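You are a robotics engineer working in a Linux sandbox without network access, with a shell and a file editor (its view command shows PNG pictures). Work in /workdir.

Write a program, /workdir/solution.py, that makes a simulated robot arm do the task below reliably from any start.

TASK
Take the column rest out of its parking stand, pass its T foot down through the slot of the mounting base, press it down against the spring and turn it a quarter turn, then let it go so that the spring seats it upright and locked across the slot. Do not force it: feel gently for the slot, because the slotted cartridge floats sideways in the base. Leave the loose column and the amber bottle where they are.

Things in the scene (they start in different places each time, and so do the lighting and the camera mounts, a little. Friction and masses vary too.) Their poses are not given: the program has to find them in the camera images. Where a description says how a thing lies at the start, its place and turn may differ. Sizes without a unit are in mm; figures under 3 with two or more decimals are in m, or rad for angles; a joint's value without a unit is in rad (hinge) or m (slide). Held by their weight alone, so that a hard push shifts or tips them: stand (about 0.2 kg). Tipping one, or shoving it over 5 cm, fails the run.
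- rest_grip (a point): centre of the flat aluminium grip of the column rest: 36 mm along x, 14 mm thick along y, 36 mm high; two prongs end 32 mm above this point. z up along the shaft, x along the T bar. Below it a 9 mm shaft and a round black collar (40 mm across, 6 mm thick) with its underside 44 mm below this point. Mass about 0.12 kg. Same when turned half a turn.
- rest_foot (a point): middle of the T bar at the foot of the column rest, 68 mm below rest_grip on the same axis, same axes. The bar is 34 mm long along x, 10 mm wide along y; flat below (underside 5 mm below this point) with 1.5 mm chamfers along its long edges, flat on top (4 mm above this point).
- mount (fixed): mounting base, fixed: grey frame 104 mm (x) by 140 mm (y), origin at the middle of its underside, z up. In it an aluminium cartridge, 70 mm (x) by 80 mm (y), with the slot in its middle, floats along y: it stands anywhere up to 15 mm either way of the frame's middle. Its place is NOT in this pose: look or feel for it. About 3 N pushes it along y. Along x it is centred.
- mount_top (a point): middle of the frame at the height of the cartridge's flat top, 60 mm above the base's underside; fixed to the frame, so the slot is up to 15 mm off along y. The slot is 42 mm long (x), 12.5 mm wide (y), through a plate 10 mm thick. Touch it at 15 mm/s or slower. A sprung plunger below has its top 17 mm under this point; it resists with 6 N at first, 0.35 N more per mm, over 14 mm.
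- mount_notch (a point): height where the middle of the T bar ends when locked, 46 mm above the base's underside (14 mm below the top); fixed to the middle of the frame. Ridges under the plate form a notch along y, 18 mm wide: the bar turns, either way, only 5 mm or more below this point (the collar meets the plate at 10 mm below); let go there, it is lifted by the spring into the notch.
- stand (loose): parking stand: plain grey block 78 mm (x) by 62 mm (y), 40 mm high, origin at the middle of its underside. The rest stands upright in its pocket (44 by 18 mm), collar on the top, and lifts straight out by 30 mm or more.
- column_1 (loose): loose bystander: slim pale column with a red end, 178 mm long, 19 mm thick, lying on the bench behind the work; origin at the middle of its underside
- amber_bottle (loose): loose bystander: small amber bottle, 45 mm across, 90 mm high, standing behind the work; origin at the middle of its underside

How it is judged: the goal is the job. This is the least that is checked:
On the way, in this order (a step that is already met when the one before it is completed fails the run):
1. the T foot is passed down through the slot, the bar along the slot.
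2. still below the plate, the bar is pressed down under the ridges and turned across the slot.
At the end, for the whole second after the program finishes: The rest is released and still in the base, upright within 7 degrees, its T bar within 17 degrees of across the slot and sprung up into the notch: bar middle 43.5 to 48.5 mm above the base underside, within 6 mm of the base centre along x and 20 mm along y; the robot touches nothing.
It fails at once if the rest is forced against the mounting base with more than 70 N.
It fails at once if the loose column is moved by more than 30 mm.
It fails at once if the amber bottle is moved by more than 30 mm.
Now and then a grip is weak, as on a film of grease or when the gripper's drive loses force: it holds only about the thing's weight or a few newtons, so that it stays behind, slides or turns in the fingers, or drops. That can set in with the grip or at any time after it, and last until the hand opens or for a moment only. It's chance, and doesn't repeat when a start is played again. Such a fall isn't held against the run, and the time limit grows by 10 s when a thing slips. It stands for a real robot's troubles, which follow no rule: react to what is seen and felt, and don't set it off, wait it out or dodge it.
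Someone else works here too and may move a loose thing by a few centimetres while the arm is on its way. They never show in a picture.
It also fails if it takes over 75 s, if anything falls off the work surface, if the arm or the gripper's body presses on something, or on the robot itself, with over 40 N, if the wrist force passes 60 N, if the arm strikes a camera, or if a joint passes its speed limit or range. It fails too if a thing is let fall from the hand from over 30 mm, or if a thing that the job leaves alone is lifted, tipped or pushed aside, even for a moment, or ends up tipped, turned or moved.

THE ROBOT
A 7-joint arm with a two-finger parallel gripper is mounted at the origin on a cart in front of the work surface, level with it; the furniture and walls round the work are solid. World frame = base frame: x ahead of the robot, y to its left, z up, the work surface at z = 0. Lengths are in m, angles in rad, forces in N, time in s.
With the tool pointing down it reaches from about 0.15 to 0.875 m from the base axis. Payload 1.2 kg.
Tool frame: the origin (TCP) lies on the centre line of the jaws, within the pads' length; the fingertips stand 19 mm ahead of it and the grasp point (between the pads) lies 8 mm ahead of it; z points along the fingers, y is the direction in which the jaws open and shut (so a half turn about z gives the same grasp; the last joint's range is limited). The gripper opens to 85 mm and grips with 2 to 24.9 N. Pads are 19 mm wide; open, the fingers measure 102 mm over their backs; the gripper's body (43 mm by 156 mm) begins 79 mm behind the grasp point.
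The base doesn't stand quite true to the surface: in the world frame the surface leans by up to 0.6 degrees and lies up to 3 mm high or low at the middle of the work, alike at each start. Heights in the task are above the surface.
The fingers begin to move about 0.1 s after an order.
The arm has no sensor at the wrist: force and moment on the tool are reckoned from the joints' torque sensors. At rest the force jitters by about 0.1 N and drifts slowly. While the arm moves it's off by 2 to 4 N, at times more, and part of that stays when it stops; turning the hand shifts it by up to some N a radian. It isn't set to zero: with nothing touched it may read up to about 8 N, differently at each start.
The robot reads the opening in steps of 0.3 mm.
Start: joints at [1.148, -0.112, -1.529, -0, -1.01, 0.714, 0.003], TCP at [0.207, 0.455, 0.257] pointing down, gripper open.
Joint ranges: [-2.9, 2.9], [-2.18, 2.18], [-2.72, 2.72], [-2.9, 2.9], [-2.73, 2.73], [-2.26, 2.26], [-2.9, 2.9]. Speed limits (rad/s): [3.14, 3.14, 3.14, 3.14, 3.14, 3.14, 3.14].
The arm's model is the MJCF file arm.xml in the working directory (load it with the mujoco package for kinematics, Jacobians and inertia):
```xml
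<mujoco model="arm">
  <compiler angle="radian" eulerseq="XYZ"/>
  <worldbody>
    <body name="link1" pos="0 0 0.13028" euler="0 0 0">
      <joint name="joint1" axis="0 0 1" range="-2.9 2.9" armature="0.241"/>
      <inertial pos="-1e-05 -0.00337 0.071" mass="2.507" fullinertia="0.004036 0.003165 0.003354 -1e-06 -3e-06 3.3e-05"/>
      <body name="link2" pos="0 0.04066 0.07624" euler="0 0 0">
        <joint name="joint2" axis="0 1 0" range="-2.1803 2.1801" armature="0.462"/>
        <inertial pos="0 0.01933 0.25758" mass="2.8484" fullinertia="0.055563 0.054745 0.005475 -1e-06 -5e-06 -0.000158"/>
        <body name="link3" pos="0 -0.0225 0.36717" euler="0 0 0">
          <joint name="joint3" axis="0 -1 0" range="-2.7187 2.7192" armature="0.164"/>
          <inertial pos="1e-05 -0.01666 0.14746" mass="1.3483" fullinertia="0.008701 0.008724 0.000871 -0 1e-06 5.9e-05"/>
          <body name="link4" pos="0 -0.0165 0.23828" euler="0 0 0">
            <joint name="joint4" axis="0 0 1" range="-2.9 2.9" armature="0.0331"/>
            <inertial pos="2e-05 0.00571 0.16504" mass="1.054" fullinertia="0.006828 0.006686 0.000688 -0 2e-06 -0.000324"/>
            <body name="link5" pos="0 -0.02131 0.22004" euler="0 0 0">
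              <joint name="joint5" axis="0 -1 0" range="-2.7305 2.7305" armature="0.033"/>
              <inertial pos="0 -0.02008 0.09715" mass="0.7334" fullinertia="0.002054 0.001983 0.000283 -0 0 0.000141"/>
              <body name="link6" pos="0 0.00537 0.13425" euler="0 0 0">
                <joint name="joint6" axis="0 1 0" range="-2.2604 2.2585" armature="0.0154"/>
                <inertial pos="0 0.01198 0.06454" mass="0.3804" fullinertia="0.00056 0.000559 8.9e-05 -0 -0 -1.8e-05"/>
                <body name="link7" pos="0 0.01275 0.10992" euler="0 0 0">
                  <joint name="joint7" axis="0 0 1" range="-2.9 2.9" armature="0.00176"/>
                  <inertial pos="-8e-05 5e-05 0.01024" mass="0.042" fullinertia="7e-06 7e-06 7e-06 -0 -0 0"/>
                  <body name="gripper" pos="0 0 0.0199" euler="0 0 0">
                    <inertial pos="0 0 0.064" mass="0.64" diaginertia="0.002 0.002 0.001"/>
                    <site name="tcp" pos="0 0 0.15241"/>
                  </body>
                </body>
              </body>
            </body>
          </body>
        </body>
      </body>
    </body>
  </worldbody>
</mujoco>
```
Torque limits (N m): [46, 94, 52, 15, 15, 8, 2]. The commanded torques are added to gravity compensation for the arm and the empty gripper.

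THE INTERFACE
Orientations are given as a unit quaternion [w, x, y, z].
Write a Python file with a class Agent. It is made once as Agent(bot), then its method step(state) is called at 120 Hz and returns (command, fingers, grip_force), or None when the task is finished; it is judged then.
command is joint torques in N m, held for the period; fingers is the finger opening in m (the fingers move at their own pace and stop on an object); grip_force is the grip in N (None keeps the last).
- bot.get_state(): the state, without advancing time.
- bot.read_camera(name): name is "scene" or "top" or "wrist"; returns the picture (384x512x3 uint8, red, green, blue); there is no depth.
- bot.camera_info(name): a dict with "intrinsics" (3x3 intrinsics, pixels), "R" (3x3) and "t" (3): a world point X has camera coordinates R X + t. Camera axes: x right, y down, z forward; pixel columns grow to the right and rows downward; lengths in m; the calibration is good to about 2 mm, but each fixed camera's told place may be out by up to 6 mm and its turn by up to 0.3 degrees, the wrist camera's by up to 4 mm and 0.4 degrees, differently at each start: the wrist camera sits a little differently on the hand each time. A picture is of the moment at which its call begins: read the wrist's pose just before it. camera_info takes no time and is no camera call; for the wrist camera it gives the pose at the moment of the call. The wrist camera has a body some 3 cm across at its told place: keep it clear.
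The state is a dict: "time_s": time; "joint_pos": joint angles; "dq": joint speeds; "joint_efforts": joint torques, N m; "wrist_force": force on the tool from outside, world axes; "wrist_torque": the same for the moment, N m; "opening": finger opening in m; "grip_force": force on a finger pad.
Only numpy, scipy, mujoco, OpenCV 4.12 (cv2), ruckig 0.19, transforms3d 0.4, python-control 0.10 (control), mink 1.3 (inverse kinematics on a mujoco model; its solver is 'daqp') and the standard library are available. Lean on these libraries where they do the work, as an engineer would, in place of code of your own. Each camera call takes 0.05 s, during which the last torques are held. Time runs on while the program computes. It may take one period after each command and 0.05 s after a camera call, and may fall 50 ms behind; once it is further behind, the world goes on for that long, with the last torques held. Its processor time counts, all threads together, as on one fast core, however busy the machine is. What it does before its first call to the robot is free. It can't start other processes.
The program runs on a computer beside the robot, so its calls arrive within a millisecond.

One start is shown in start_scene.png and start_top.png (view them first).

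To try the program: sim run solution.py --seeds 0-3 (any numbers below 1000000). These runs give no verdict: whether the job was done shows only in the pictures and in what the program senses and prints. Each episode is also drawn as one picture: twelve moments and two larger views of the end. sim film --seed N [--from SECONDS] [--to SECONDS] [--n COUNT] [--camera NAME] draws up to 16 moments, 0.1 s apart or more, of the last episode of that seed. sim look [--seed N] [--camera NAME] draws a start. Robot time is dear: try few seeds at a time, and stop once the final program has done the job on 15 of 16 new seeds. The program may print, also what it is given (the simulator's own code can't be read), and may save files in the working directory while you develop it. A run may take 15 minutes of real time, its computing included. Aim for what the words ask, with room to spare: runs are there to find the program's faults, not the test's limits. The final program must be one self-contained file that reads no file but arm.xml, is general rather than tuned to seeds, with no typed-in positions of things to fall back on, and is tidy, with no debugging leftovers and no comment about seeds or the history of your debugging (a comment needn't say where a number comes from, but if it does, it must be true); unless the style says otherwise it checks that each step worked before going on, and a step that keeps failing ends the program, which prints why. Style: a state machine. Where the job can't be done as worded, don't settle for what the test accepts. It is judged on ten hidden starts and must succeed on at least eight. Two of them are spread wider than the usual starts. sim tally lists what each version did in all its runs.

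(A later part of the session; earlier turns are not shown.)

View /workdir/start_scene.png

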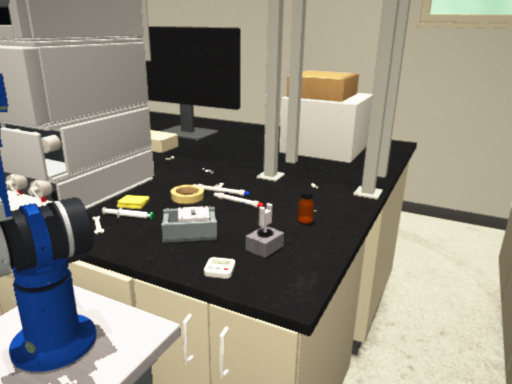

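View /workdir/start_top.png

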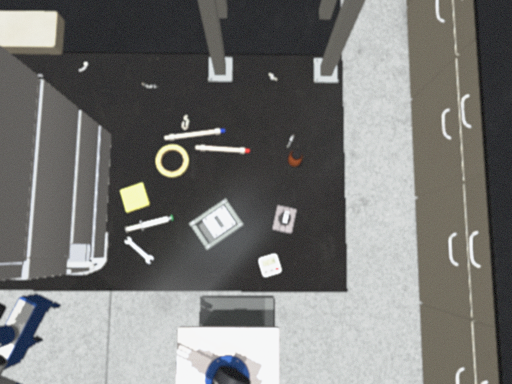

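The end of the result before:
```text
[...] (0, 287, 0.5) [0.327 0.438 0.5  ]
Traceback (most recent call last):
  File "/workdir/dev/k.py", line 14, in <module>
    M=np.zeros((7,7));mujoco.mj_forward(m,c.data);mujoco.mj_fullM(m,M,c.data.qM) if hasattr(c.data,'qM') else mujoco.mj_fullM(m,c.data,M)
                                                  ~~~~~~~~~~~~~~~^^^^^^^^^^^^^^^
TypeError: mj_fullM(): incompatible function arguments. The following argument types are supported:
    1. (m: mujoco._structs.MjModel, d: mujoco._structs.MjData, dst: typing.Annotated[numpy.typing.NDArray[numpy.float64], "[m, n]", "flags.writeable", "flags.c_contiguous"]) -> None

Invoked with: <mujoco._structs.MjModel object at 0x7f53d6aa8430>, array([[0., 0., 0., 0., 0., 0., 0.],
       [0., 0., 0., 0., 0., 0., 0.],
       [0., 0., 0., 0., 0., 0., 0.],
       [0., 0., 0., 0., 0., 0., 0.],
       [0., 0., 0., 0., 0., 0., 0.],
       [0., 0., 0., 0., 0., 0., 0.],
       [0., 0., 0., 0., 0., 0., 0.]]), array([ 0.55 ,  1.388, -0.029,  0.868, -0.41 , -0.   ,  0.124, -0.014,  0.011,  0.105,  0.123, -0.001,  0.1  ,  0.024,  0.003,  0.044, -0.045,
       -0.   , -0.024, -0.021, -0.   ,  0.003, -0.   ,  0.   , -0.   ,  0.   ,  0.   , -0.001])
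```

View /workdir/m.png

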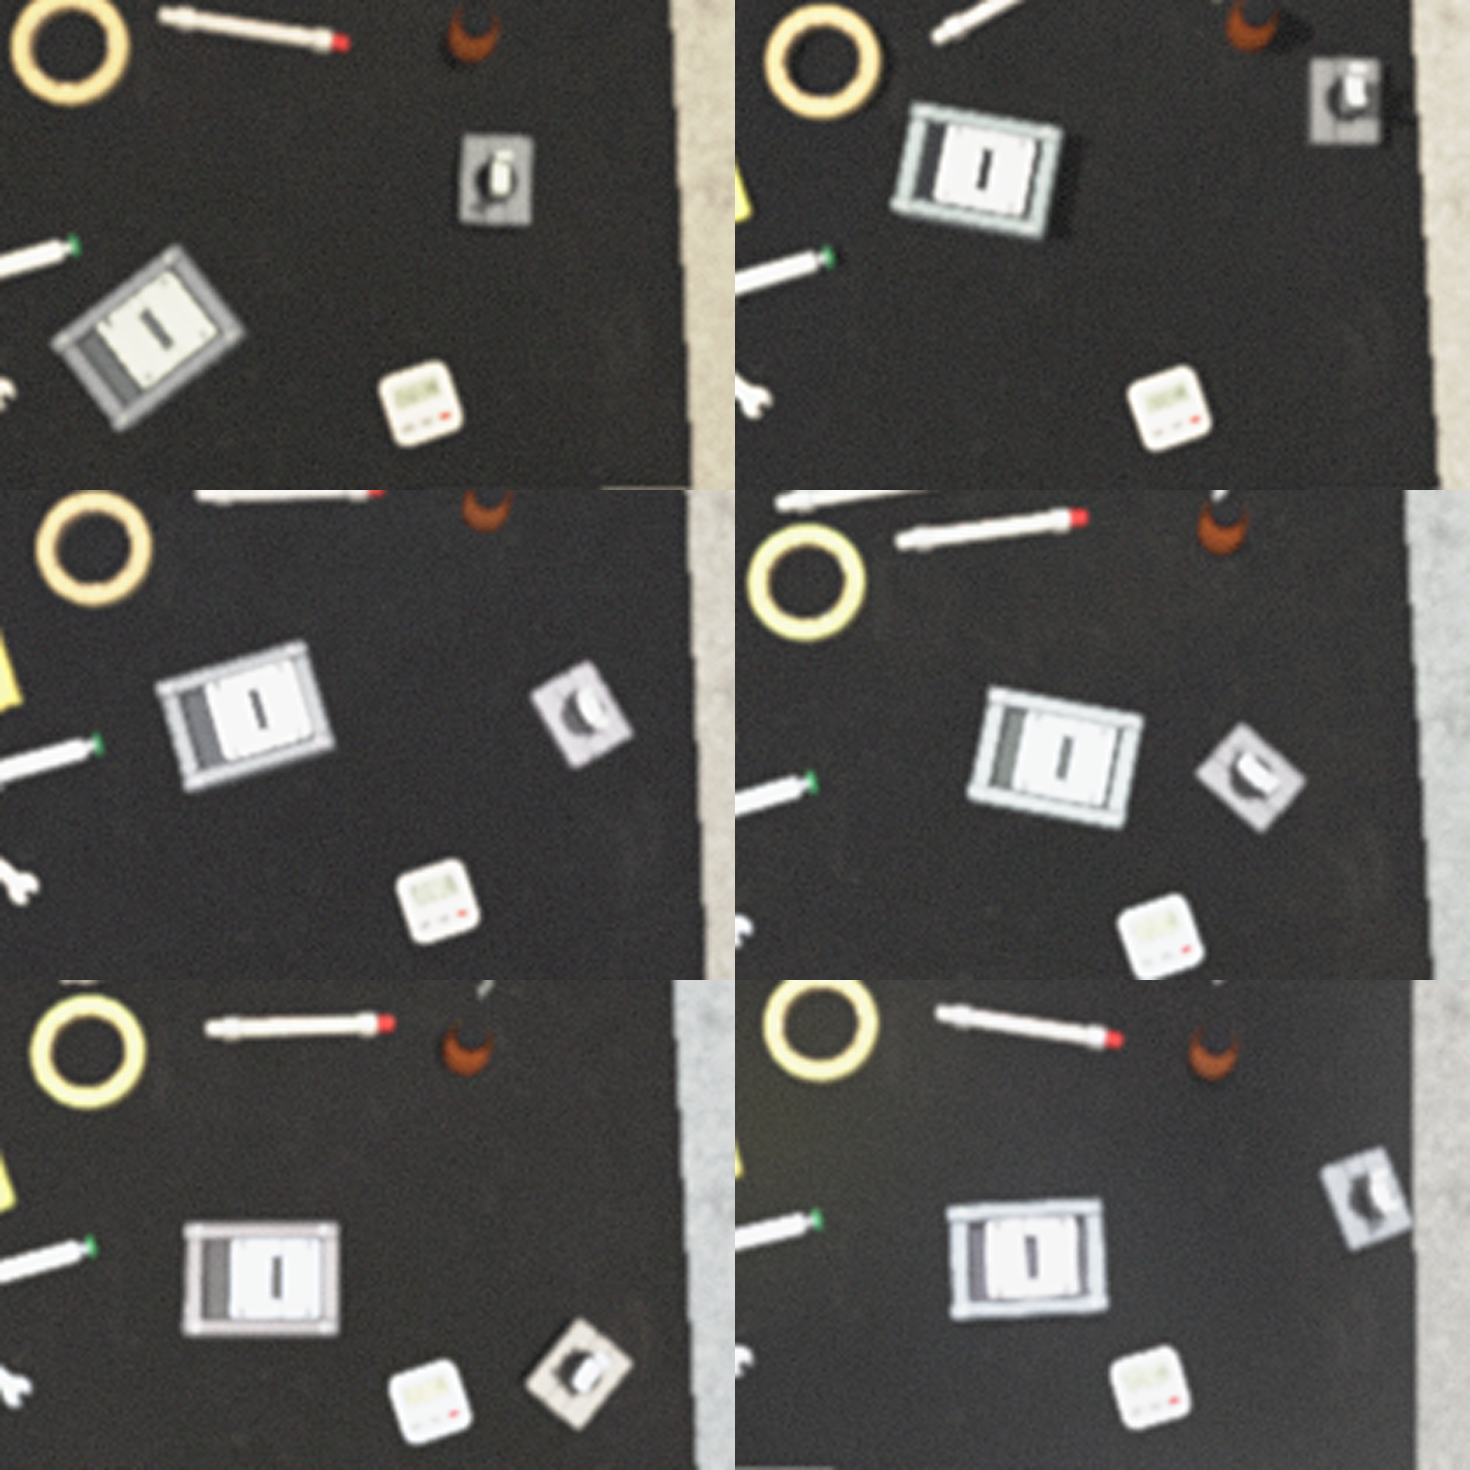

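```bash
cd /workdir; sed -i 's/mujoco.mj_fullM(m,M,c.data.qM) if hasattr(c.data,.qM.) else //' dev/k.py; python dev/k.py | tail -7
cat > dev/p1.py <<'E'
import numpy as np, mujoco, pickle, mink
from ruckig import Ruckig, InputParameter, Trajectory
DT=1/120
def down(yaw):
    c,s=np.cos(yaw),np.sin(yaw); return np.array([[c,-s,0],[s,c,0],[0,0,1]])@np.diag([-1.,1,-1])
class Agent:
    def __init__(s,bot):
        s.b=bot; s.m=mujoco.MjModel.from_xml_path('arm.xml'); s.d=mujoco.MjData(s.m); s.c=mink.Configuration(s.m)
        s.T=mink.FrameTask('tcp','site',1.,.3); s.P=mink.PostureTask(s.m,cost=np.array([0,1,1,5,1,1,0])*1e-2,gain=0.01)
        s.st=bot.get_state(); q=s.st['joint_pos']; s.c.update(q); s.P.set_target(q); s.fk()
        s.x=np.r_[s.p,np.arctan2(-s.R[1,0],-s.R[0,0])]; s.I=np.zeros(7); s.v=np.zeros(7); s.g=s.run(); s.log=[]; s.pics=[]; s.open=.085
    def fk(s):
        s.d.qpos[:]=s.st['joint_pos']; mujoco.mj_forward(s.m,s.d); s.p=s.d.site_xpos[0].copy(); s.R=s.d.site_xmat[0].reshape(3,3).copy()
    def move(s,x,v=.3,w=.5):
        i=InputParameter(4); i.current_position=s.x; i.target_position=x; i.max_velocity=[v]*3+[1.5]; i.max_acceleration=[.8]*3+[4]; i.max_jerk=[5]*3+[25]
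        tr=Trajectory(4); Ruckig(4).calculate(i,tr)
        for t in np.arange(DT,tr.duration+w,DT):
            s.x=np.array(tr.at_time(min(t,tr.duration))[0]); yield
    def pic(s,n='wrist'):
        s.pics.append(dict(n=n,info=s.b.camera_info(n),p=s.p,R=s.R,x=s.x,st=s.st,img=s.b.read_camera(n)))
    def run(s):
        yield
        s.pic('top'); yield
        yield from s.move([.17,.25,.25,.9],w=0)
        yield from s.move([.3,.1,.25,.4],w=0)
        for x in [[.405,.117,.2,.66],[.405,.117,.11,.66],[.405,.117,.11,.66-1.57],[.405,.117,.11,.66-2.8],[.405,.117,.2,0],[.541,-.197,.2,0],[.541,-.197,.15,-1.57],[.541,-.197,.15,0]]:
            yield from s.move(x); s.pic(); yield
        s.open=.014
        for i in range(100): yield
        s.pic()
    def step(s,st):
        s.st=st; s.fk()
        try: next(s.g)
        except StopIteration:
            pickle.dump((s.log,s.pics),open('data/p1.pkl','wb')); return None
        s.T.set_target(mink.SE3.from_rotation_and_translation(mink.SO3.from_matrix(down(s.x[3])),s.x[:3]))
        qr=s.c.q
        v=mink.solve_ik(s.c,[s.T,s.P],DT,'daqp',damping=1e-9); s.c.integrate_inplace(v,DT); a=(v-s.v)/DT; s.v=v
        M=np.zeros((7,7)); mujoco.mj_fullM(s.m,s.d,M)
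        e=qr-st['joint_pos']; ed=v-st['dq']
        KP=np.array([500,700,400,80,80,35,5.]); KD=np.array([25,35,18,2.5,2.5,1.2,.15])
        s.I+=KP*e*DT*5
        tau=M@np.clip(a,-10,10)+KP*e+KD*ed+s.I
        s.log.append(dict(st,qr=qr,v=v,tau=tau,p=s.p,x=s.x,g=s.d.qfrc_bias.copy(),I=s.I.copy(),ff=M@a))
        return tau,s.open,24
E
sim run dev/p1.py --seeds 1
cat > dev/plot.py <<'E'
import cv2,numpy as np
def plot(t,rows,fn='m.png',W=1500,H=150):
    out=[]
    for name,ys in rows:
        ys=np.array(ys,float).reshape(len(t),-1); im=np.full((H,W,3),255,np.uint8); lo,hi=ys.min(),ys.max()+1e-9
        X=lambda t_:(t_-t[0])/(t[-1]-t[0])*(W-1)
        for k in range(int(t[0])+1,int(t[-1])+1): cv2.line(im,(int(X(k)),0),(int(X(k)),H),(225,)*3); cv2.putText(im,str(k),(int(X(k)),H-3),0,.35,(0,0,0))
        y0=int((hi)/(hi-lo)*(H-1)); cv2.line(im,(0,y0),(W,y0),(200,)*3)
        for y,c in zip(ys.T,[(0,0,255),(0,160,0),(255,0,0),(0,160,200),(200,0,200),(160,160,0),(0,0,0)]):
            cv2.polylines(im,[np.c_[X(t),(hi-y)/(hi-lo)*(H-1)].astype(np.int32)],False,c)
        cv2.putText(im,f'{name} [{lo:.4g},{hi:.4g}]',(5,14),0,.5,(0,0,0)); im[-1]=0; out.append(im)
    cv2.imwrite(fn,np.vstack(out))
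E
cat > dev/a1.py <<'E'
import pickle,numpy as np,cv2
from plot import plot
np.set_printoptions(precision=4,suppress=True,linewidth=150)
L,P=pickle.load(open('data/p1.pkl','rb')); G=lambda k:np.array([l[k] for l in L]); t=G('time_s')
plot(t,[('perr',(G('p')-G('x')[:,:3])*1e3),('qerr',G('joint_pos')-G('qr')),('F',G('wrist_force')),('v',G('dq'))]+[(f'j{j+1} fb, sensed-g',np.c_[(G('tau')-G('ff'))[:,j],(G('joint_efforts')-G('g')-G('ff'))[:,j]]) for j in range(7)],H=130)
for p in P[1:]:
    i=p['info'];C=-i['R'].T@i['t'];print(p['R'].T@(C-p['p']),p['p']-p['x'][:3])
I=[p['img'][...,::-1] for p in P[1:]]
cv2.imwrite('m2.png',np.vstack([np.hstack(I[k:k+3]) for k in (0,3,6)]))
print(G('joint_pos')[-40:].std(0)*1e3,G('dq')[-40:].std(0),np.unique(np.diff(t).round(3),return_counts=True),G('opening')[-100::6])
E
python dev/a1.py
```

View /workdir/m.png

View /workdir/m2.png

```text
(0.3, 0, 0.25) [ 0.005 -0.629 -1.895  0.    -1.247  0.628  0.005] [ 0.004 -0.     0.002  0.    -0.016  0.   ] 0.00015764792760213217 [0.55  1.388 0.868 0.124 0.123 0.044 0.003] [0.46  1.145 0.649 0.104 0.068 0.027 0.003]
(0.35, 0.1, 0.09) [ 0.283 -0.413 -2.09   0.    -1.038  0.427  0.283] [ 0.004 -0.001  0.002 -0.005 -0.019 -0.   ] 0.00015929222106933594 [0.615 1.287 0.966 0.12  0.127 0.044 0.003] [0.488 1.092 0.671 0.095 0.066 0.026 0.003]
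(0.45, 0, 0.1) [ 0.003 -0.178 -1.895  0.    -0.948  0.478  0.003] [ 0.002 -0.     0.002  0.    -0.012  0.   ] 0.00014919122060139974 [0.765 1.494 0.986 0.115 0.126 0.044 0.003] [0.577 1.182 0.623 0.087 0.065 0.027 0.003]
(0.6, -0.28, 0.09) [-0.434  0.36  -1.364 -0.    -0.781  0.637 -0.434] [-0.003 -0.001  0.001 -0.004  0.008 -0.   ] 0.00014762957890828452 [1.47  2.143 1.008 0.106 0.123 0.044 0.003] [1.092 1.348 0.501 0.079 0.062 0.027 0.003]
(0.3, -0.2, 0.2) [-0.584 -0.47  -1.907  0.    -1.133  0.571 -0.584] [ 0.003  0.002  0.002  0.008 -0.012  0.   ] 0.0001561125119527181 [0.609 1.414 0.913 0.124 0.125 0.044 0.003] [0.481 1.152 0.645 0.098 0.067 0.027 0.003]
(0.7, -0.2, 0.1) [-0.276  0.517 -1.151 -0.    -0.734  0.74  -0.276] [-0.006 -0.002  0.    -0.006  0.019 -0.   ] 0.0001512742042541504 [1.766 2.398 1.004 0.104 0.12  0.044 0.003] [1.318 1.365 0.459 0.077 0.062 0.028 0.003]
3.10.0
seed 1: ran (20.38 s, 0.07 s of it while the program computed)
  peaks (forces smoothed over 0.04 s; joint_speed as a share of its limit): {'wrist_N': 15.74, 'joint_speed': 1.09}
seed 1 drawn, picture: /workdir/pics/film_2_1.png
1 run
[-0.0807 -0.0246 -0.1335] [ 0.0016 -0.002   0.0002]
[-0.0807 -0.0246 -0.1335] [-0.0001  0.002  -0.0005]
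[-0.0807 -0.0246 -0.1335] [ 0.0005 -0.0025 -0.0004]
[-0.0807 -0.0246 -0.1335] [ 0.0006 -0.0026 -0.0001]
[-0.0807 -0.0246 -0.1335] [-0.0008  0.0018  0.0001]
[-0.0807 -0.0246 -0.1335] [-0.0004 -0.0001 -0.0001]
[-0.0807 -0.0246 -0.1335] [ 0.0002 -0.0001 -0.0003]
[-0.0807 -0.0246 -0.1335] [-0.0002  0.0001 -0.0004]
[-0.0807 -0.0246 -0.1335] [-0.0002  0.0001 -0.0004]
[0.0082 0.0066 0.007  0.0076 0.01   0.0082 0.0202] [0.0012 0.001  0.001  0.0013 0.0012 0.0011 0.0017] (array([0.008, 0.058]), array([2211,    9])) [0.0847 0.0847 0.0847 0.0818 0.0765 0.0705 0.0641 0.0578 0.0512 0.0449 0.0382 0.0319 0.0253 0.019  0.0158 0.0145 0.0142]
```

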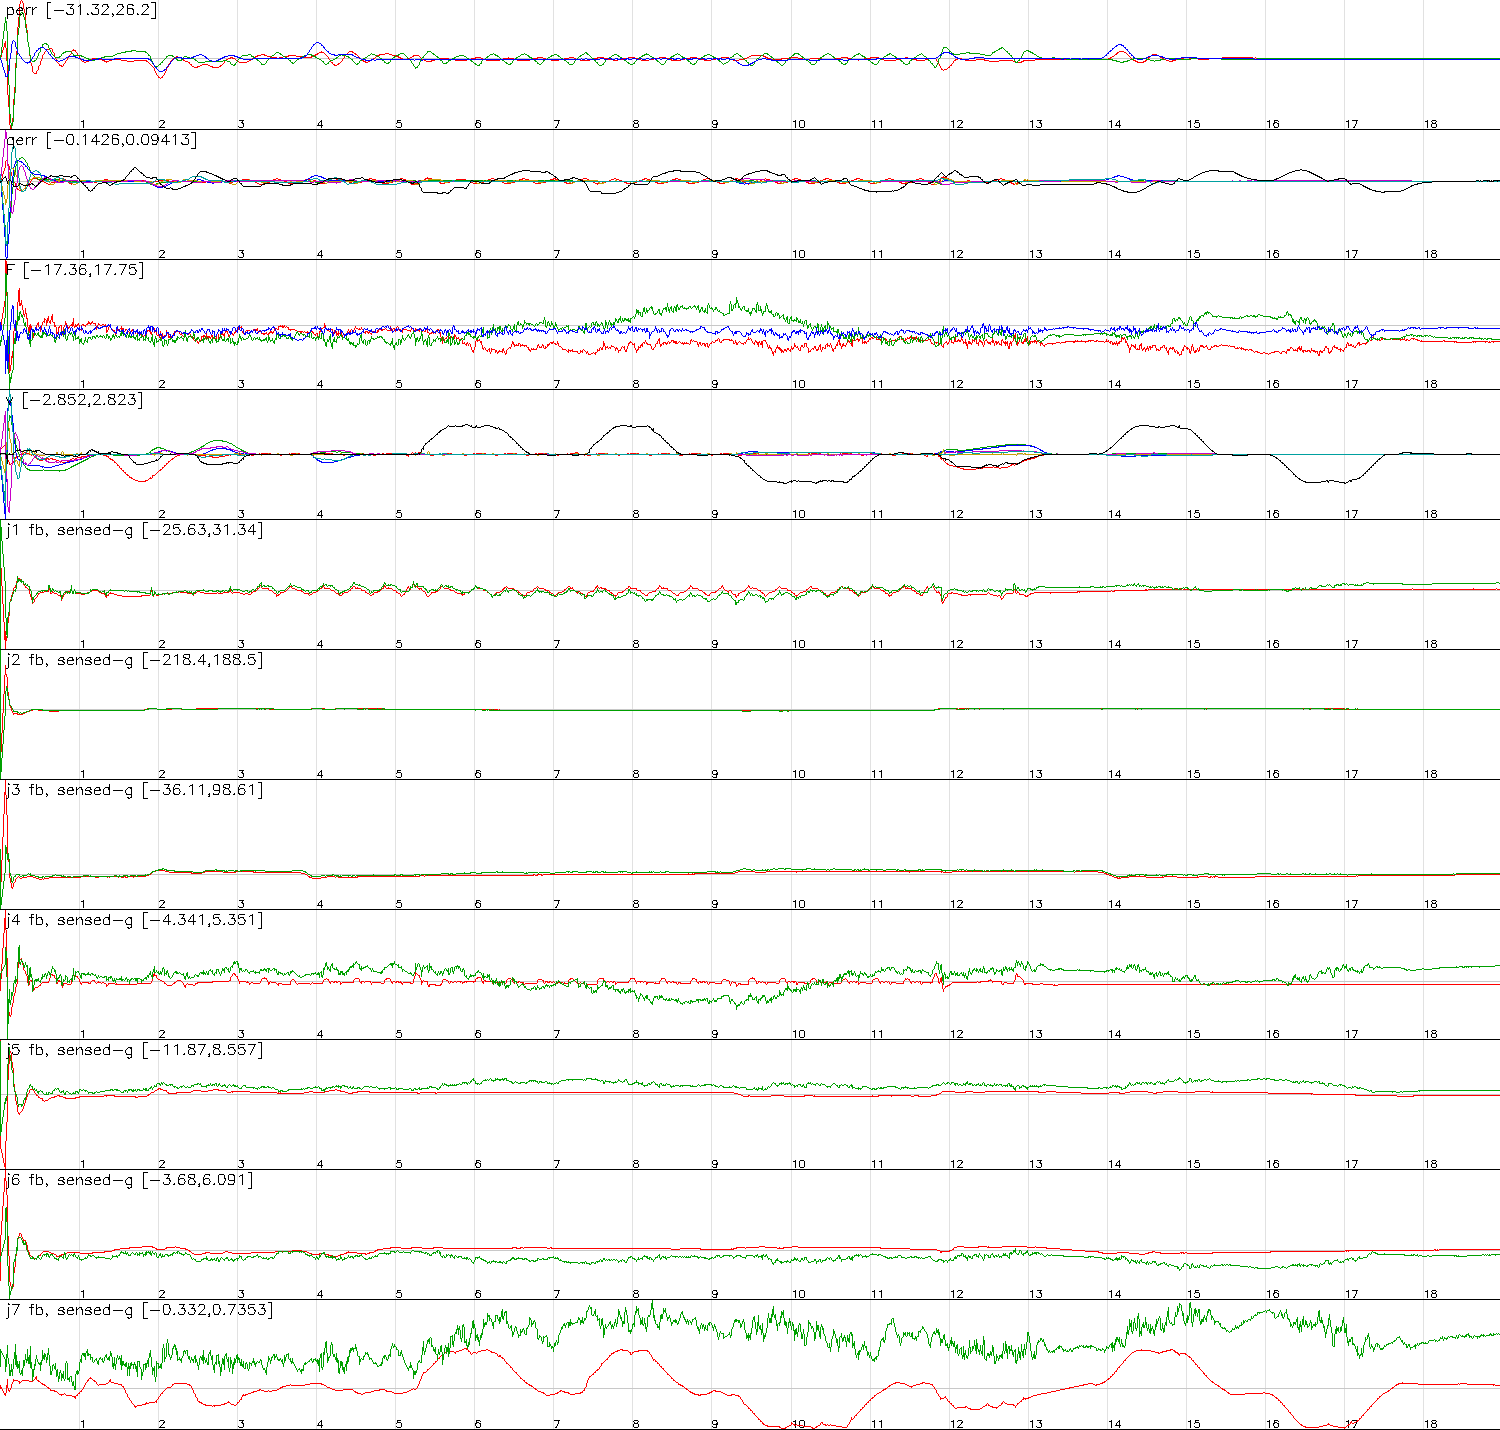

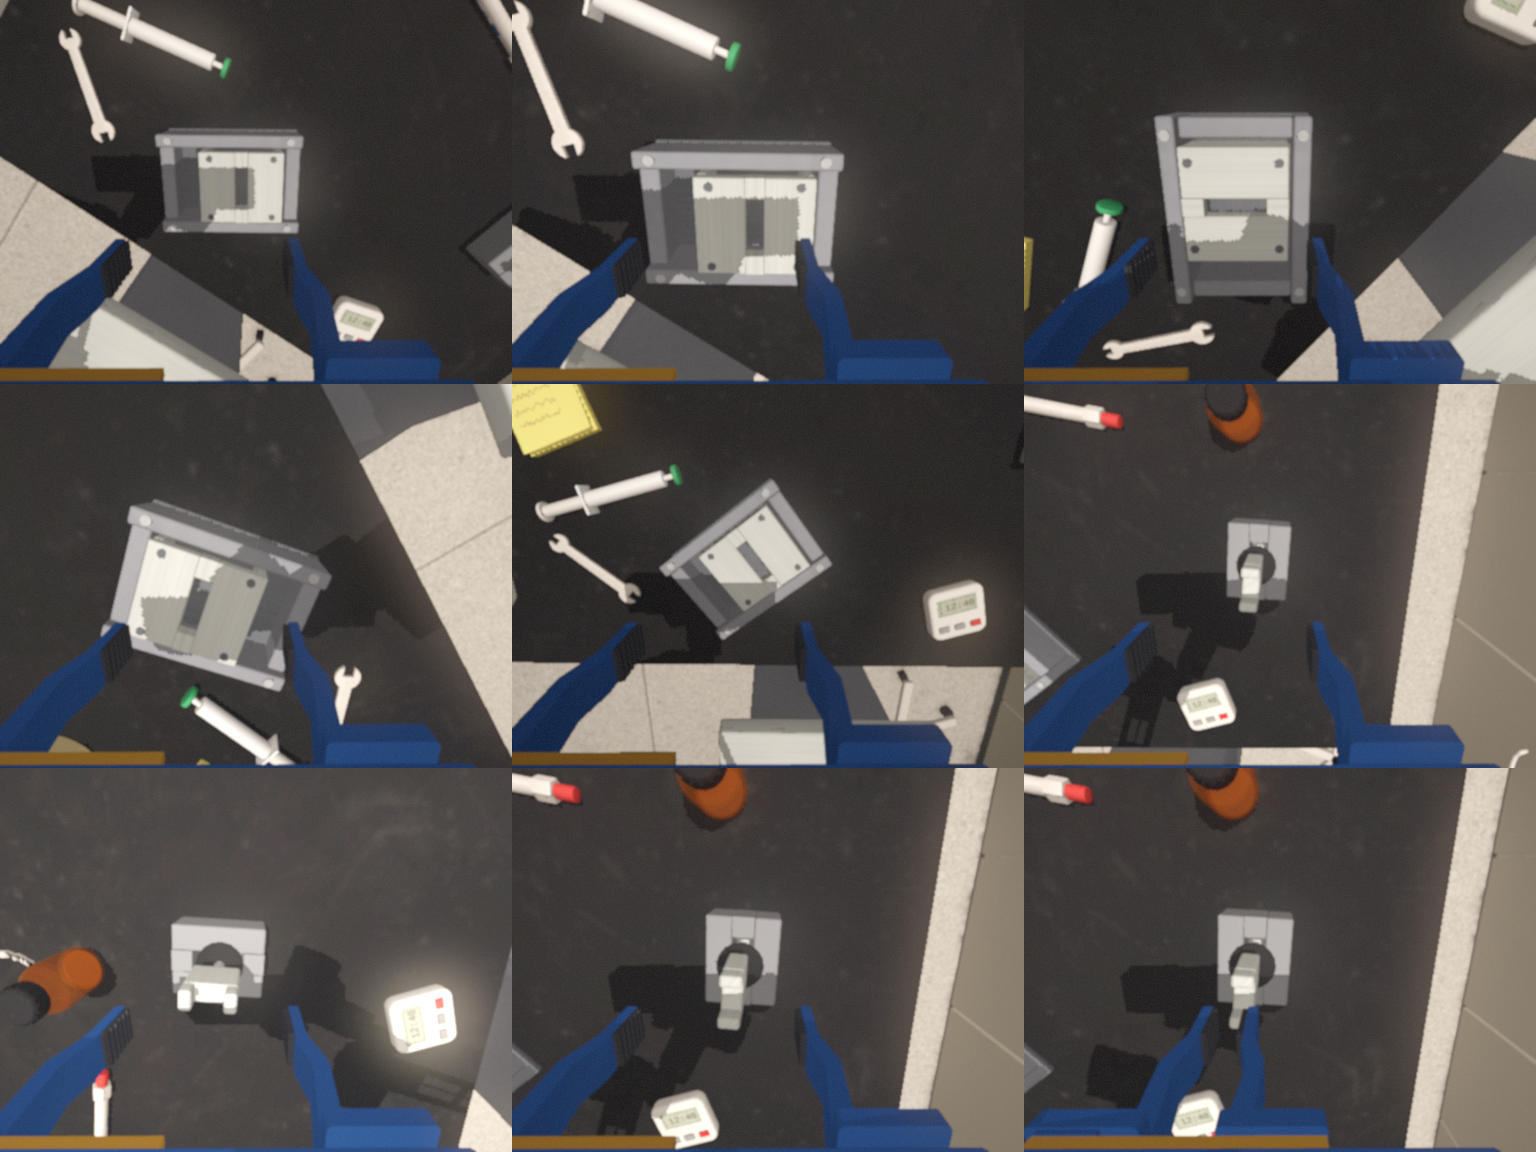

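```bash
cd /workdir; cat > dev/a2.py <<'E'
import pickle,numpy as np,cv2
from plot import plot
np.set_printoptions(precision=4,suppress=True,linewidth=150)
L0,P=pickle.load(open('data/p1.pkl','rb')); L=L0[560:900];G=lambda k:np.array([l[k] for l in L]); t=G('time_s')
rows=[]
for j in (0,3):
    rows+=[(f'q{j+1},ref',np.c_[G('joint_pos')[:,j],G('qr')[:,j]]),('dq,v,diff',np.c_[G('dq')[:,j],G('v')[:,j],np.gradient(G('joint_pos')[:,j],t)]),('tau,sens,I',np.c_[G('tau')[:,j],(G('joint_efforts')-G('g'))[:,j],G('I')[:,j]])]
plot(t,rows)
L=L0[120:]
for j in range(7):
    v=G('dq')[:,j];k=abs(v)>.02
    print(j,k.sum(),np.linalg.lstsq(np.c_[np.sign(v),v,v*0+1][k],(G('tau')-G('ff'))[k,j],rcond=None)[0])
I=[cv2.resize(P[k]['img'][110:300,120:340,::-1],None,fx=3.4,fy=3.4,interpolation=cv2.INTER_CUBIC) for k in (2,3,7,9)]
cv2.imwrite('m2.png',np.vstack([np.hstack(I[:2]),np.hstack(I[2:])]))
E
python dev/a2.py
```

View /workdir/m.png

View /workdir/m2.png

```text
0 809 [0.9556 1.1304 0.0203]
1 621 [2.7323 1.0626 0.2175]
2 760 [ 2.7357  0.7761 -0.0181]
3 198 [ 0.0221 -3.0472 -0.0356]
4 680 [ 0.3013  0.7677 -0.015 ]
5 692 [0.1868 0.6526 0.0028]
6 1402 [ 0.033   0.2256 -0.0006]
```

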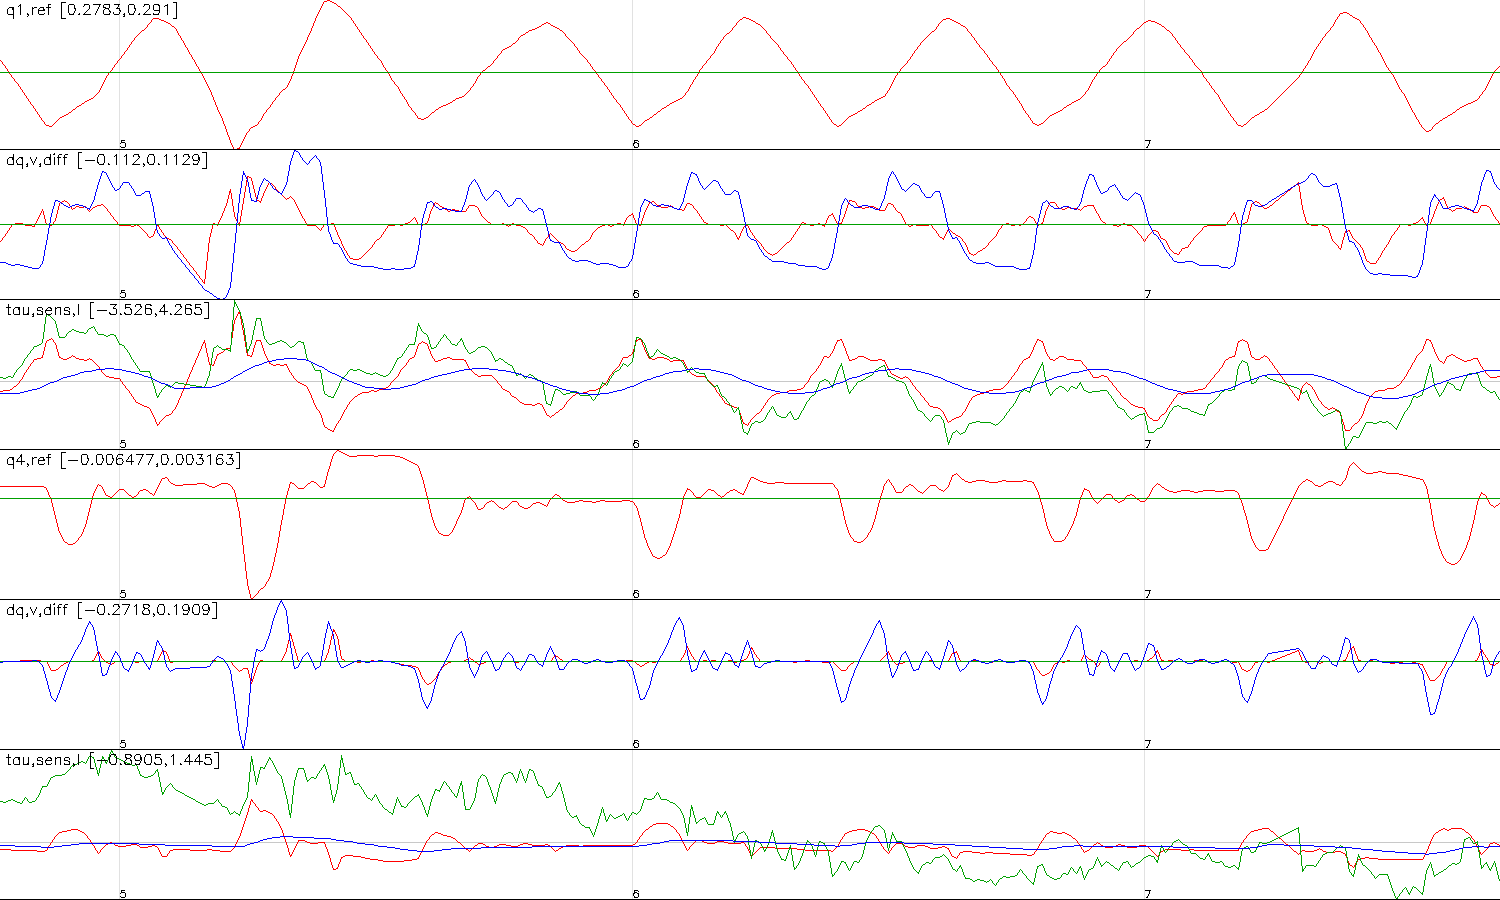

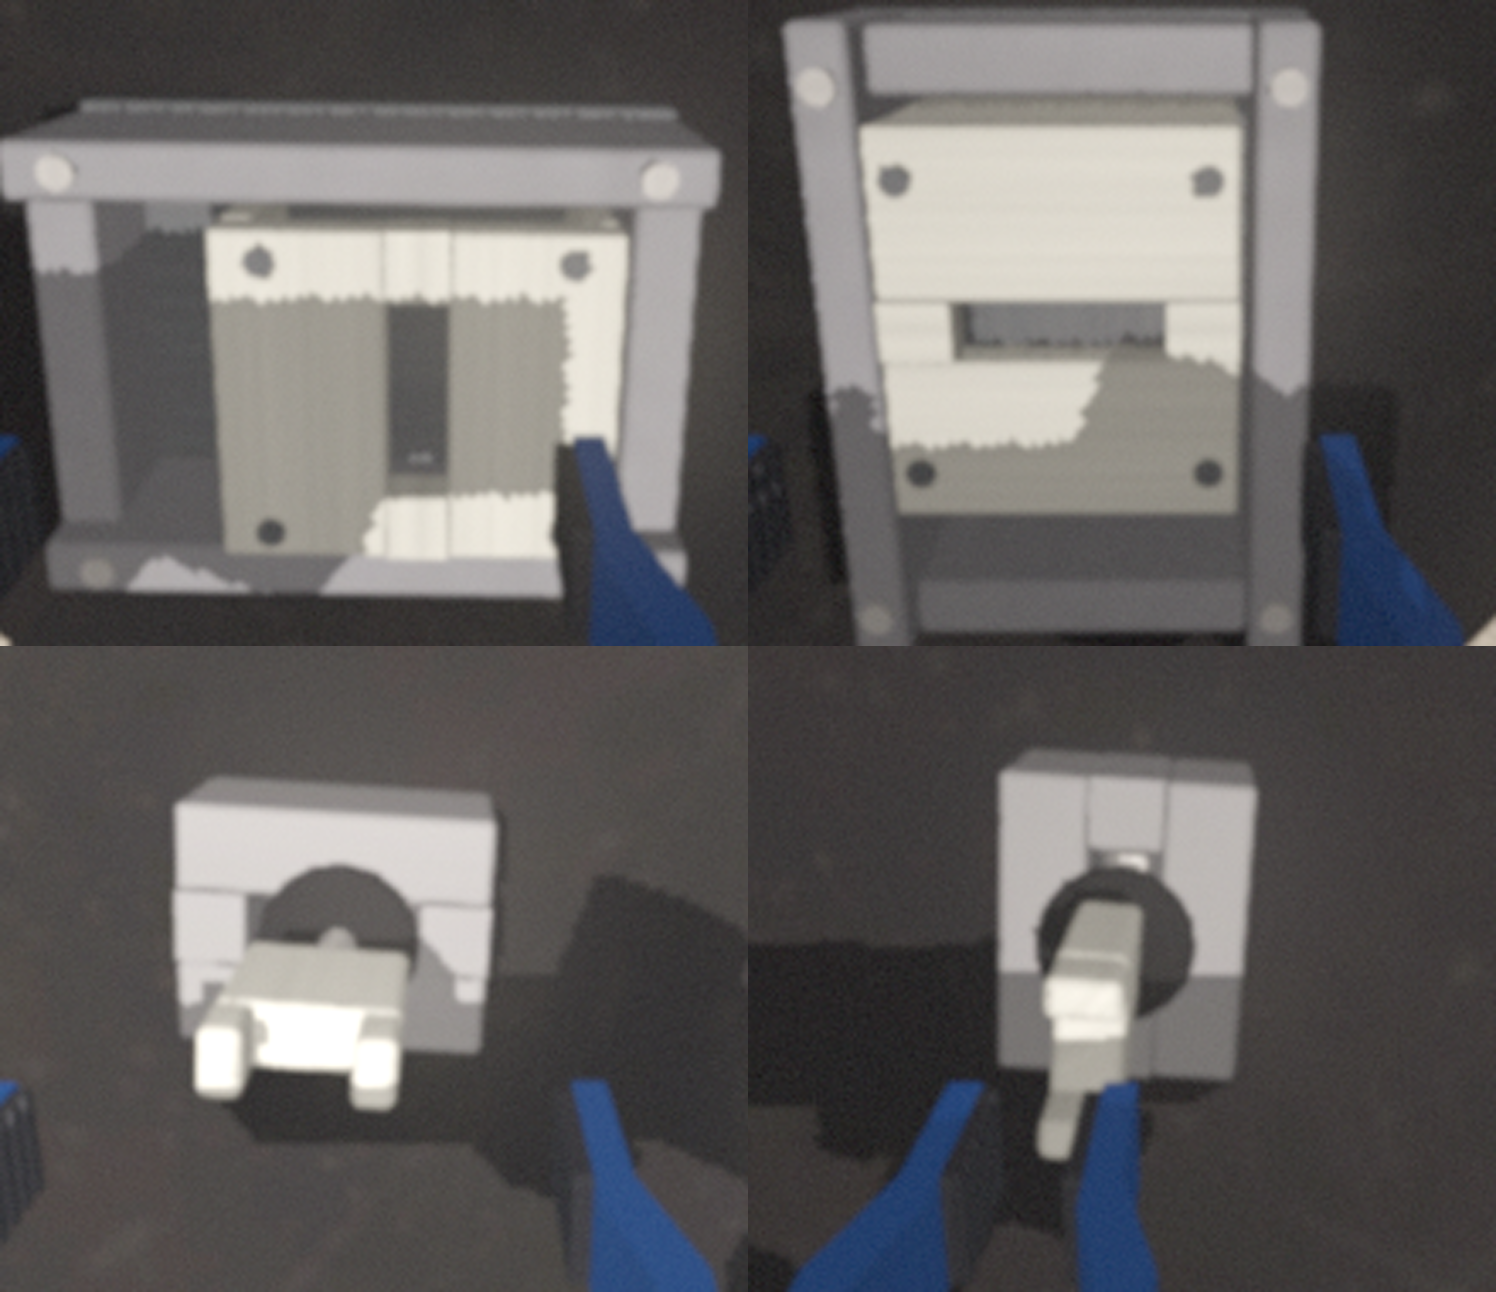

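```bash
cd /workdir; cat > dev/a3.py <<'E'
import pickle,numpy as np,cv2
from plot import plot
from scipy.integrate import cumulative_trapezoid as ct
L0,P=pickle.load(open('data/p1.pkl','rb')); L=L0[100:];G=lambda k:np.array([l[k] for l in L]); t=G('time_s')
d=ct(G('dq'),t,axis=0,initial=0)-G('joint_pos')+G('joint_pos')[0]
plot(t,[(f'motor-link {j+1} mrad; 5*dq',np.c_[d[:,j]*1e3,G('dq')[:,j]*5]) for j in range(7)]+[('e1',(G('joint_pos')-G('qr'))[:,0]*1e3)])
def rect(p,c,yaw,z,half=.075,res=.0003):
    n=int(2*half/res);i=p['info'];cs,sn=np.cos(yaw),np.sin(yaw);ex=np.array([cs,sn,0]);ey=np.array([-sn,cs,0])
    o=np.r_[c,z]-half*ex+half*ey
    H=i['intrinsics']@np.c_[i['R']@ex*res,-i['R']@ey*res,i['R']@o+i['t']]
    im=cv2.warpPerspective(p['img'][...,::-1].copy(),H,(n,n),flags=cv2.WARP_INVERSE_MAP|cv2.INTER_CUBIC)
    for a in np.arange(-.07,.071,.01):
        for b in np.arange(-.07,.071,.01): cv2.circle(im,(round((a+half)/res),round((b+half)/res)),1+(abs(a)+abs(b)<1e-4),(0,0,255),-1)
    return im
I=[rect(P[k],[.405,.117],.66,.06) for k in (2,3,4)]+[rect(P[7],[.541,-.197],0,z) for z in (.04,.116)]+[rect(P[8],[.541,-.197],0,.116)]
cv2.imwrite('m2.png',np.vstack([np.hstack(I[:3]),np.hstack(I[3:])]))
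E
python dev/a3.py
```

View /workdir/m.png

View /workdir/m2.png

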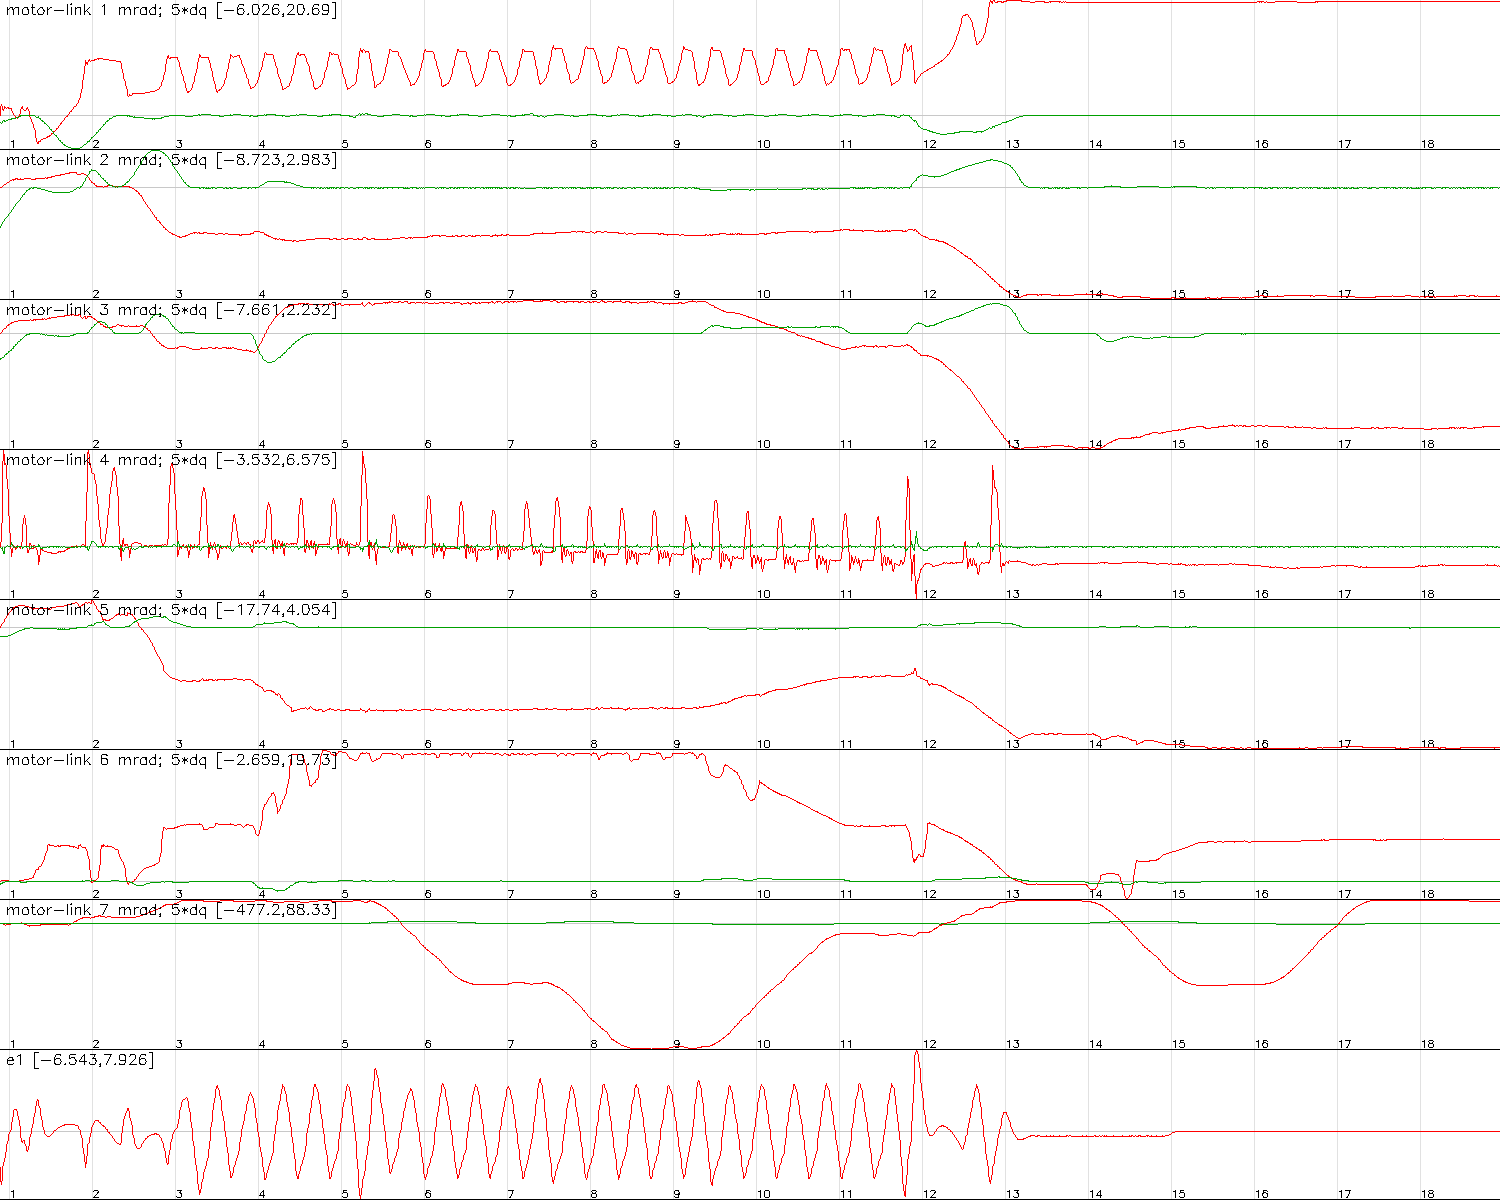

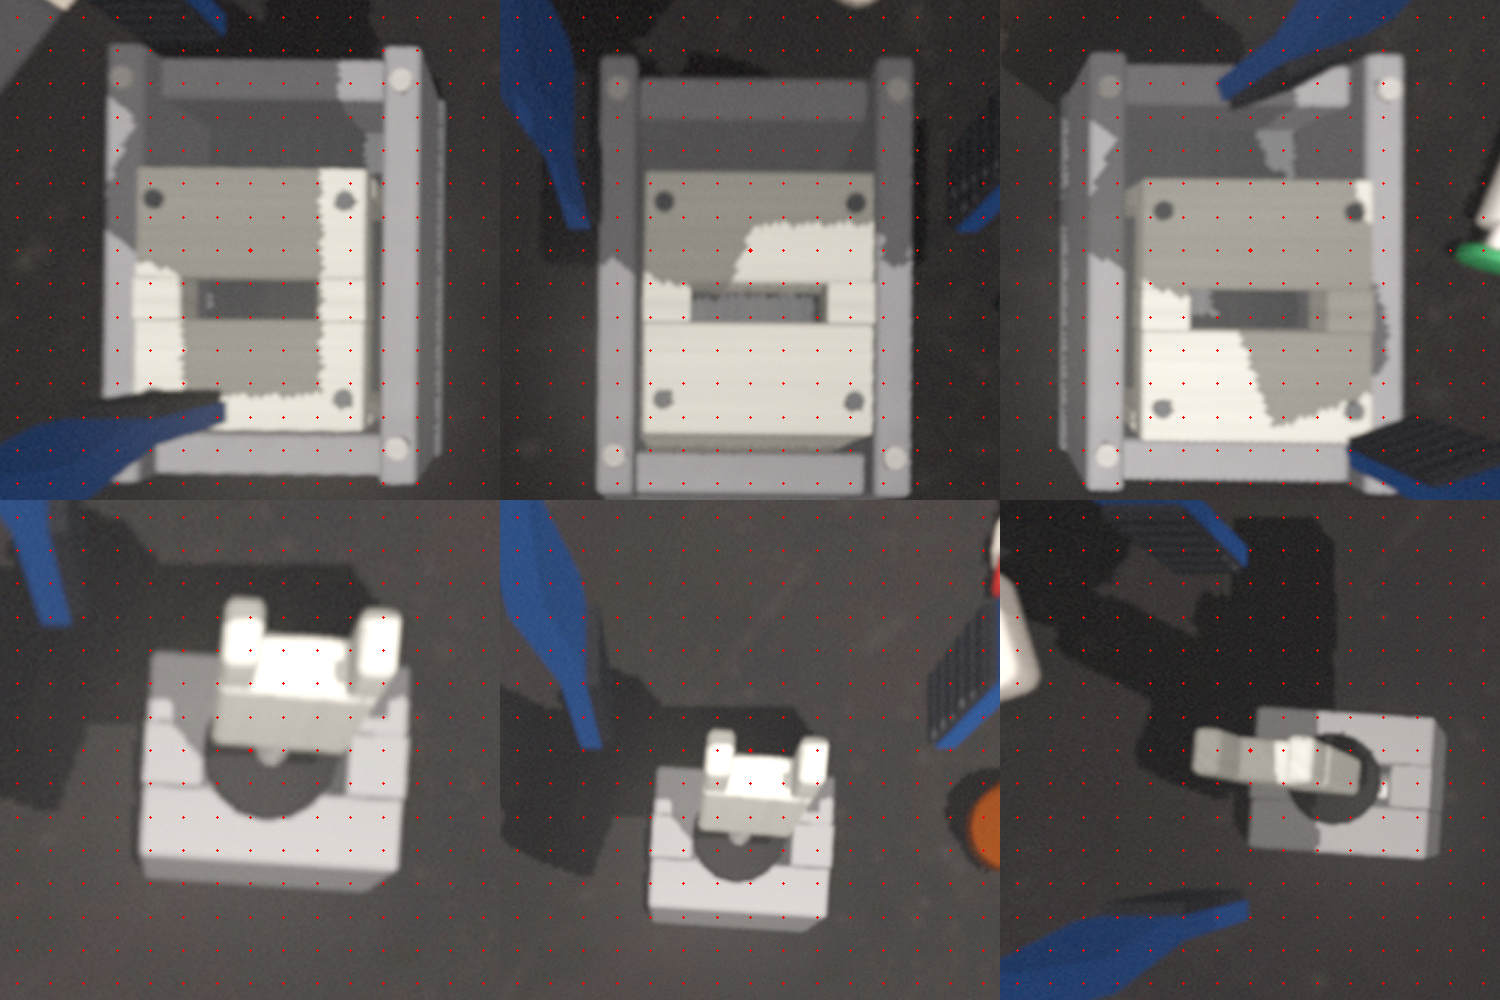

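```bash
cd /workdir; cat > dev/cs.py <<'E'
import numpy as np,mujoco,re
np.set_printoptions(precision=2,suppress=True,linewidth=170)
x=open('arm.xml').read()
FR=[1,2.7,2.7,.25,.3,.19,.033];VI=[1.1,1,.8,.7,.75,.65,.22]
def build(bf):
    def sub(m):
        j=int(m[1])-1
        return m[0][:-2]+f' frictionloss="{FR[j]}" damping="{VI[j]}" solimpfriction=".999 .9999 .001"/><joint axis="{m[2]}" range="-.003 .003" armature=".001" frictionloss="{bf*FR[j]}" damping=".02" solreflimit=".004 1"/>'
    return mujoco.MjModel.from_xml_string(re.sub(r'<joint name="joint(\d)" axis="([^"]*)"[^>]*>',sub,x).replace('<worldbody>','<option timestep="0.00104167" integrator="implicitfast"/><worldbody>'))
m0=mujoco.MjModel.from_xml_path('arm.xml');d0=mujoco.MjData(m0);DT=1/120
def fk(q): d0.qpos[:]=q;mujoco.mj_forward(m0,d0);return d0.site_xpos[0].copy()
def run(KP,KD,KL,ki,leak,fc,delay=1,bf=.02):
    m=build(bf);d=mujoco.MjData(m);q0=np.array([0,-.18,-1.9,0,-.95,.48,0]);d.qpos[::2]=q0;I=np.zeros(7);b=np.zeros(7);qp=q0;buf=[np.zeros(7)]*delay;E=[];M=np.zeros((7,7))
    for D,T in [(np.array([.5,.2,.3,0,.1,.1,1]),1.3),(np.array([0,-.01,.1,0,-.05,.06,0]),.7),(np.array([-.02,0,0,0,0,0,-1.5]),1.3),(np.array([0,.005,-.04,0,.02,-.025,0]),2.5)]:
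        e_=[]
        for k in range(int((T+1)/DT)):
            s=min(k*DT/T,1);qr=q0+D*(10*s**3-15*s**4+6*s**5);v=D*30*s*s*(1-s)**2/T;a=D*60*s*(1-s)*(1-2*s)/T/T
            q=d.qpos[::2]+d.qpos[1::2]+np.random.randn(7)*1e-5;dq=d.qvel[::2]+np.random.randn(7)*1e-3;vl=(q-qp)/DT;qp=q
            pr=fk(qr);e_.append(np.r_[fk(q)-pr,(q-qr)[6]]*1e3);mujoco.mj_fullM(m0,d0,M)
            b=np.clip((b+(dq-vl)*DT)*(1-DT/leak),-.006,.006) if leak else 0
            I+=KP*(qr-q)*ki*DT
            buf.append(M@a+KP*(qr-q-b)+KD*(v-dq)+KL*(v-vl)+I+fc*np.array(FR)*np.tanh(v/.005)+np.array(VI)*v);u=buf.pop(0)
            for _ in range(8): d.qfrc_applied[::2]=u+d0.qfrc_bias;mujoco.mj_step(m,d)
        q0=q0+D;e_=np.array(e_);E.append(np.r_[abs(e_).max(0),abs(e_[-80:]).max(0)])
    return np.r_[np.max(E,0),E[-1][:3]]
if __name__=='__main__':
  A=np.array
  KP=A([500,700,400,80,80,35,5.]);KD=A([25,35,18,2.5,2.5,1.2,.15])
  K2=A([350,1200,800,60,90,35,6.]);D2=A([14,35,20,2,2,.8,.05])
  for dl in(0,1):
    print('delay',dl)
    print('orig',run(KP,KD,0,5,0,0,dl))
    for kl in (0,.4,.8):
      for leak in (0,.1,.4):
        print(kl,leak,run(K2,D2,D2*kl,3,leak,.8,dl))
E
python dev/cs.py
```

```text
delay 0
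orig [3.73 2.77 3.09 8.5  1.43 2.72 0.47 1.26 1.77 2.77 1.27]
0 0 [1.79 1.28 1.34 4.98 0.31 0.46 0.45 0.53 0.53 0.29 1.  ]
0 0.1 [3.22 2.44 2.93 6.17 0.44 0.89 0.47 0.79 0.71 0.37 0.92]
0 0.4 [3.62 3.3  2.43 7.52 1.57 3.02 0.45 1.95 1.81 2.77 0.97]
0.4 0 [2.08 1.23 1.74 4.81 0.32 0.51 0.4  0.52 1.16 0.44 0.95]
0.4 0.1 [3.01 2.02 2.66 6.21 0.32 0.97 0.41 0.81 1.06 0.33 0.87]
0.4 0.4 [4.04 2.97 3.2  7.32 1.6  2.86 0.49 2.02 1.6  2.69 0.93]
0.8 0 [2.22 1.11 1.43 4.49 0.3  0.48 0.4  0.48 0.93 0.57 0.93]
0.8 0.1 [2.54 1.78 1.7  5.83 0.43 1.04 0.38 0.81 1.05 0.92 0.78]
0.8 0.4 [3.34 2.71 2.25 7.01 1.1  2.04 0.41 2.09 1.1  2.04 0.89]
delay 1
orig [4.2  3.33 2.6  9.98 1.4  2.9  0.42 1.29 1.48 2.88 1.46]
0 0 [2.44 3.27 1.55 7.49 1.07 2.15 0.54 1.27 2.44 2.64 1.54]
0 0.1 [3.32 2.63 2.61 7.95 0.53 0.75 0.44 1.13 0.52 0.39 1.09]
0 0.4 [4.13 3.7  3.2  8.99 1.51 2.95 0.45 1.68 1.98 2.73 0.62]
0.4 0 [2.19 2.55 1.45 7.22 1.33 2.55 0.45 1.53 0.59 0.58 1.25]
0.4 0.1 [3.21 2.21 2.5  7.75 0.28 1.11 0.44 1.1  0.57 0.16 0.94]
0.4 0.4 [3.94 3.13 3.02 8.83 1.64 2.97 0.4  1.83 1.64 2.76 0.8 ]
0.8 0 [2.08 1.36 1.33 6.86 0.33 0.63 0.42 0.87 0.83 0.24 1.1 ]
0.8 0.1 [3.27 1.99 2.41 7.52 0.36 1.14 0.37 1.08 0.62 0.26 0.93]
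0.8 0.4 [4.   2.79 2.89 8.49 1.29 2.3  0.4  1.93 1.31 2.28 0.63]
```

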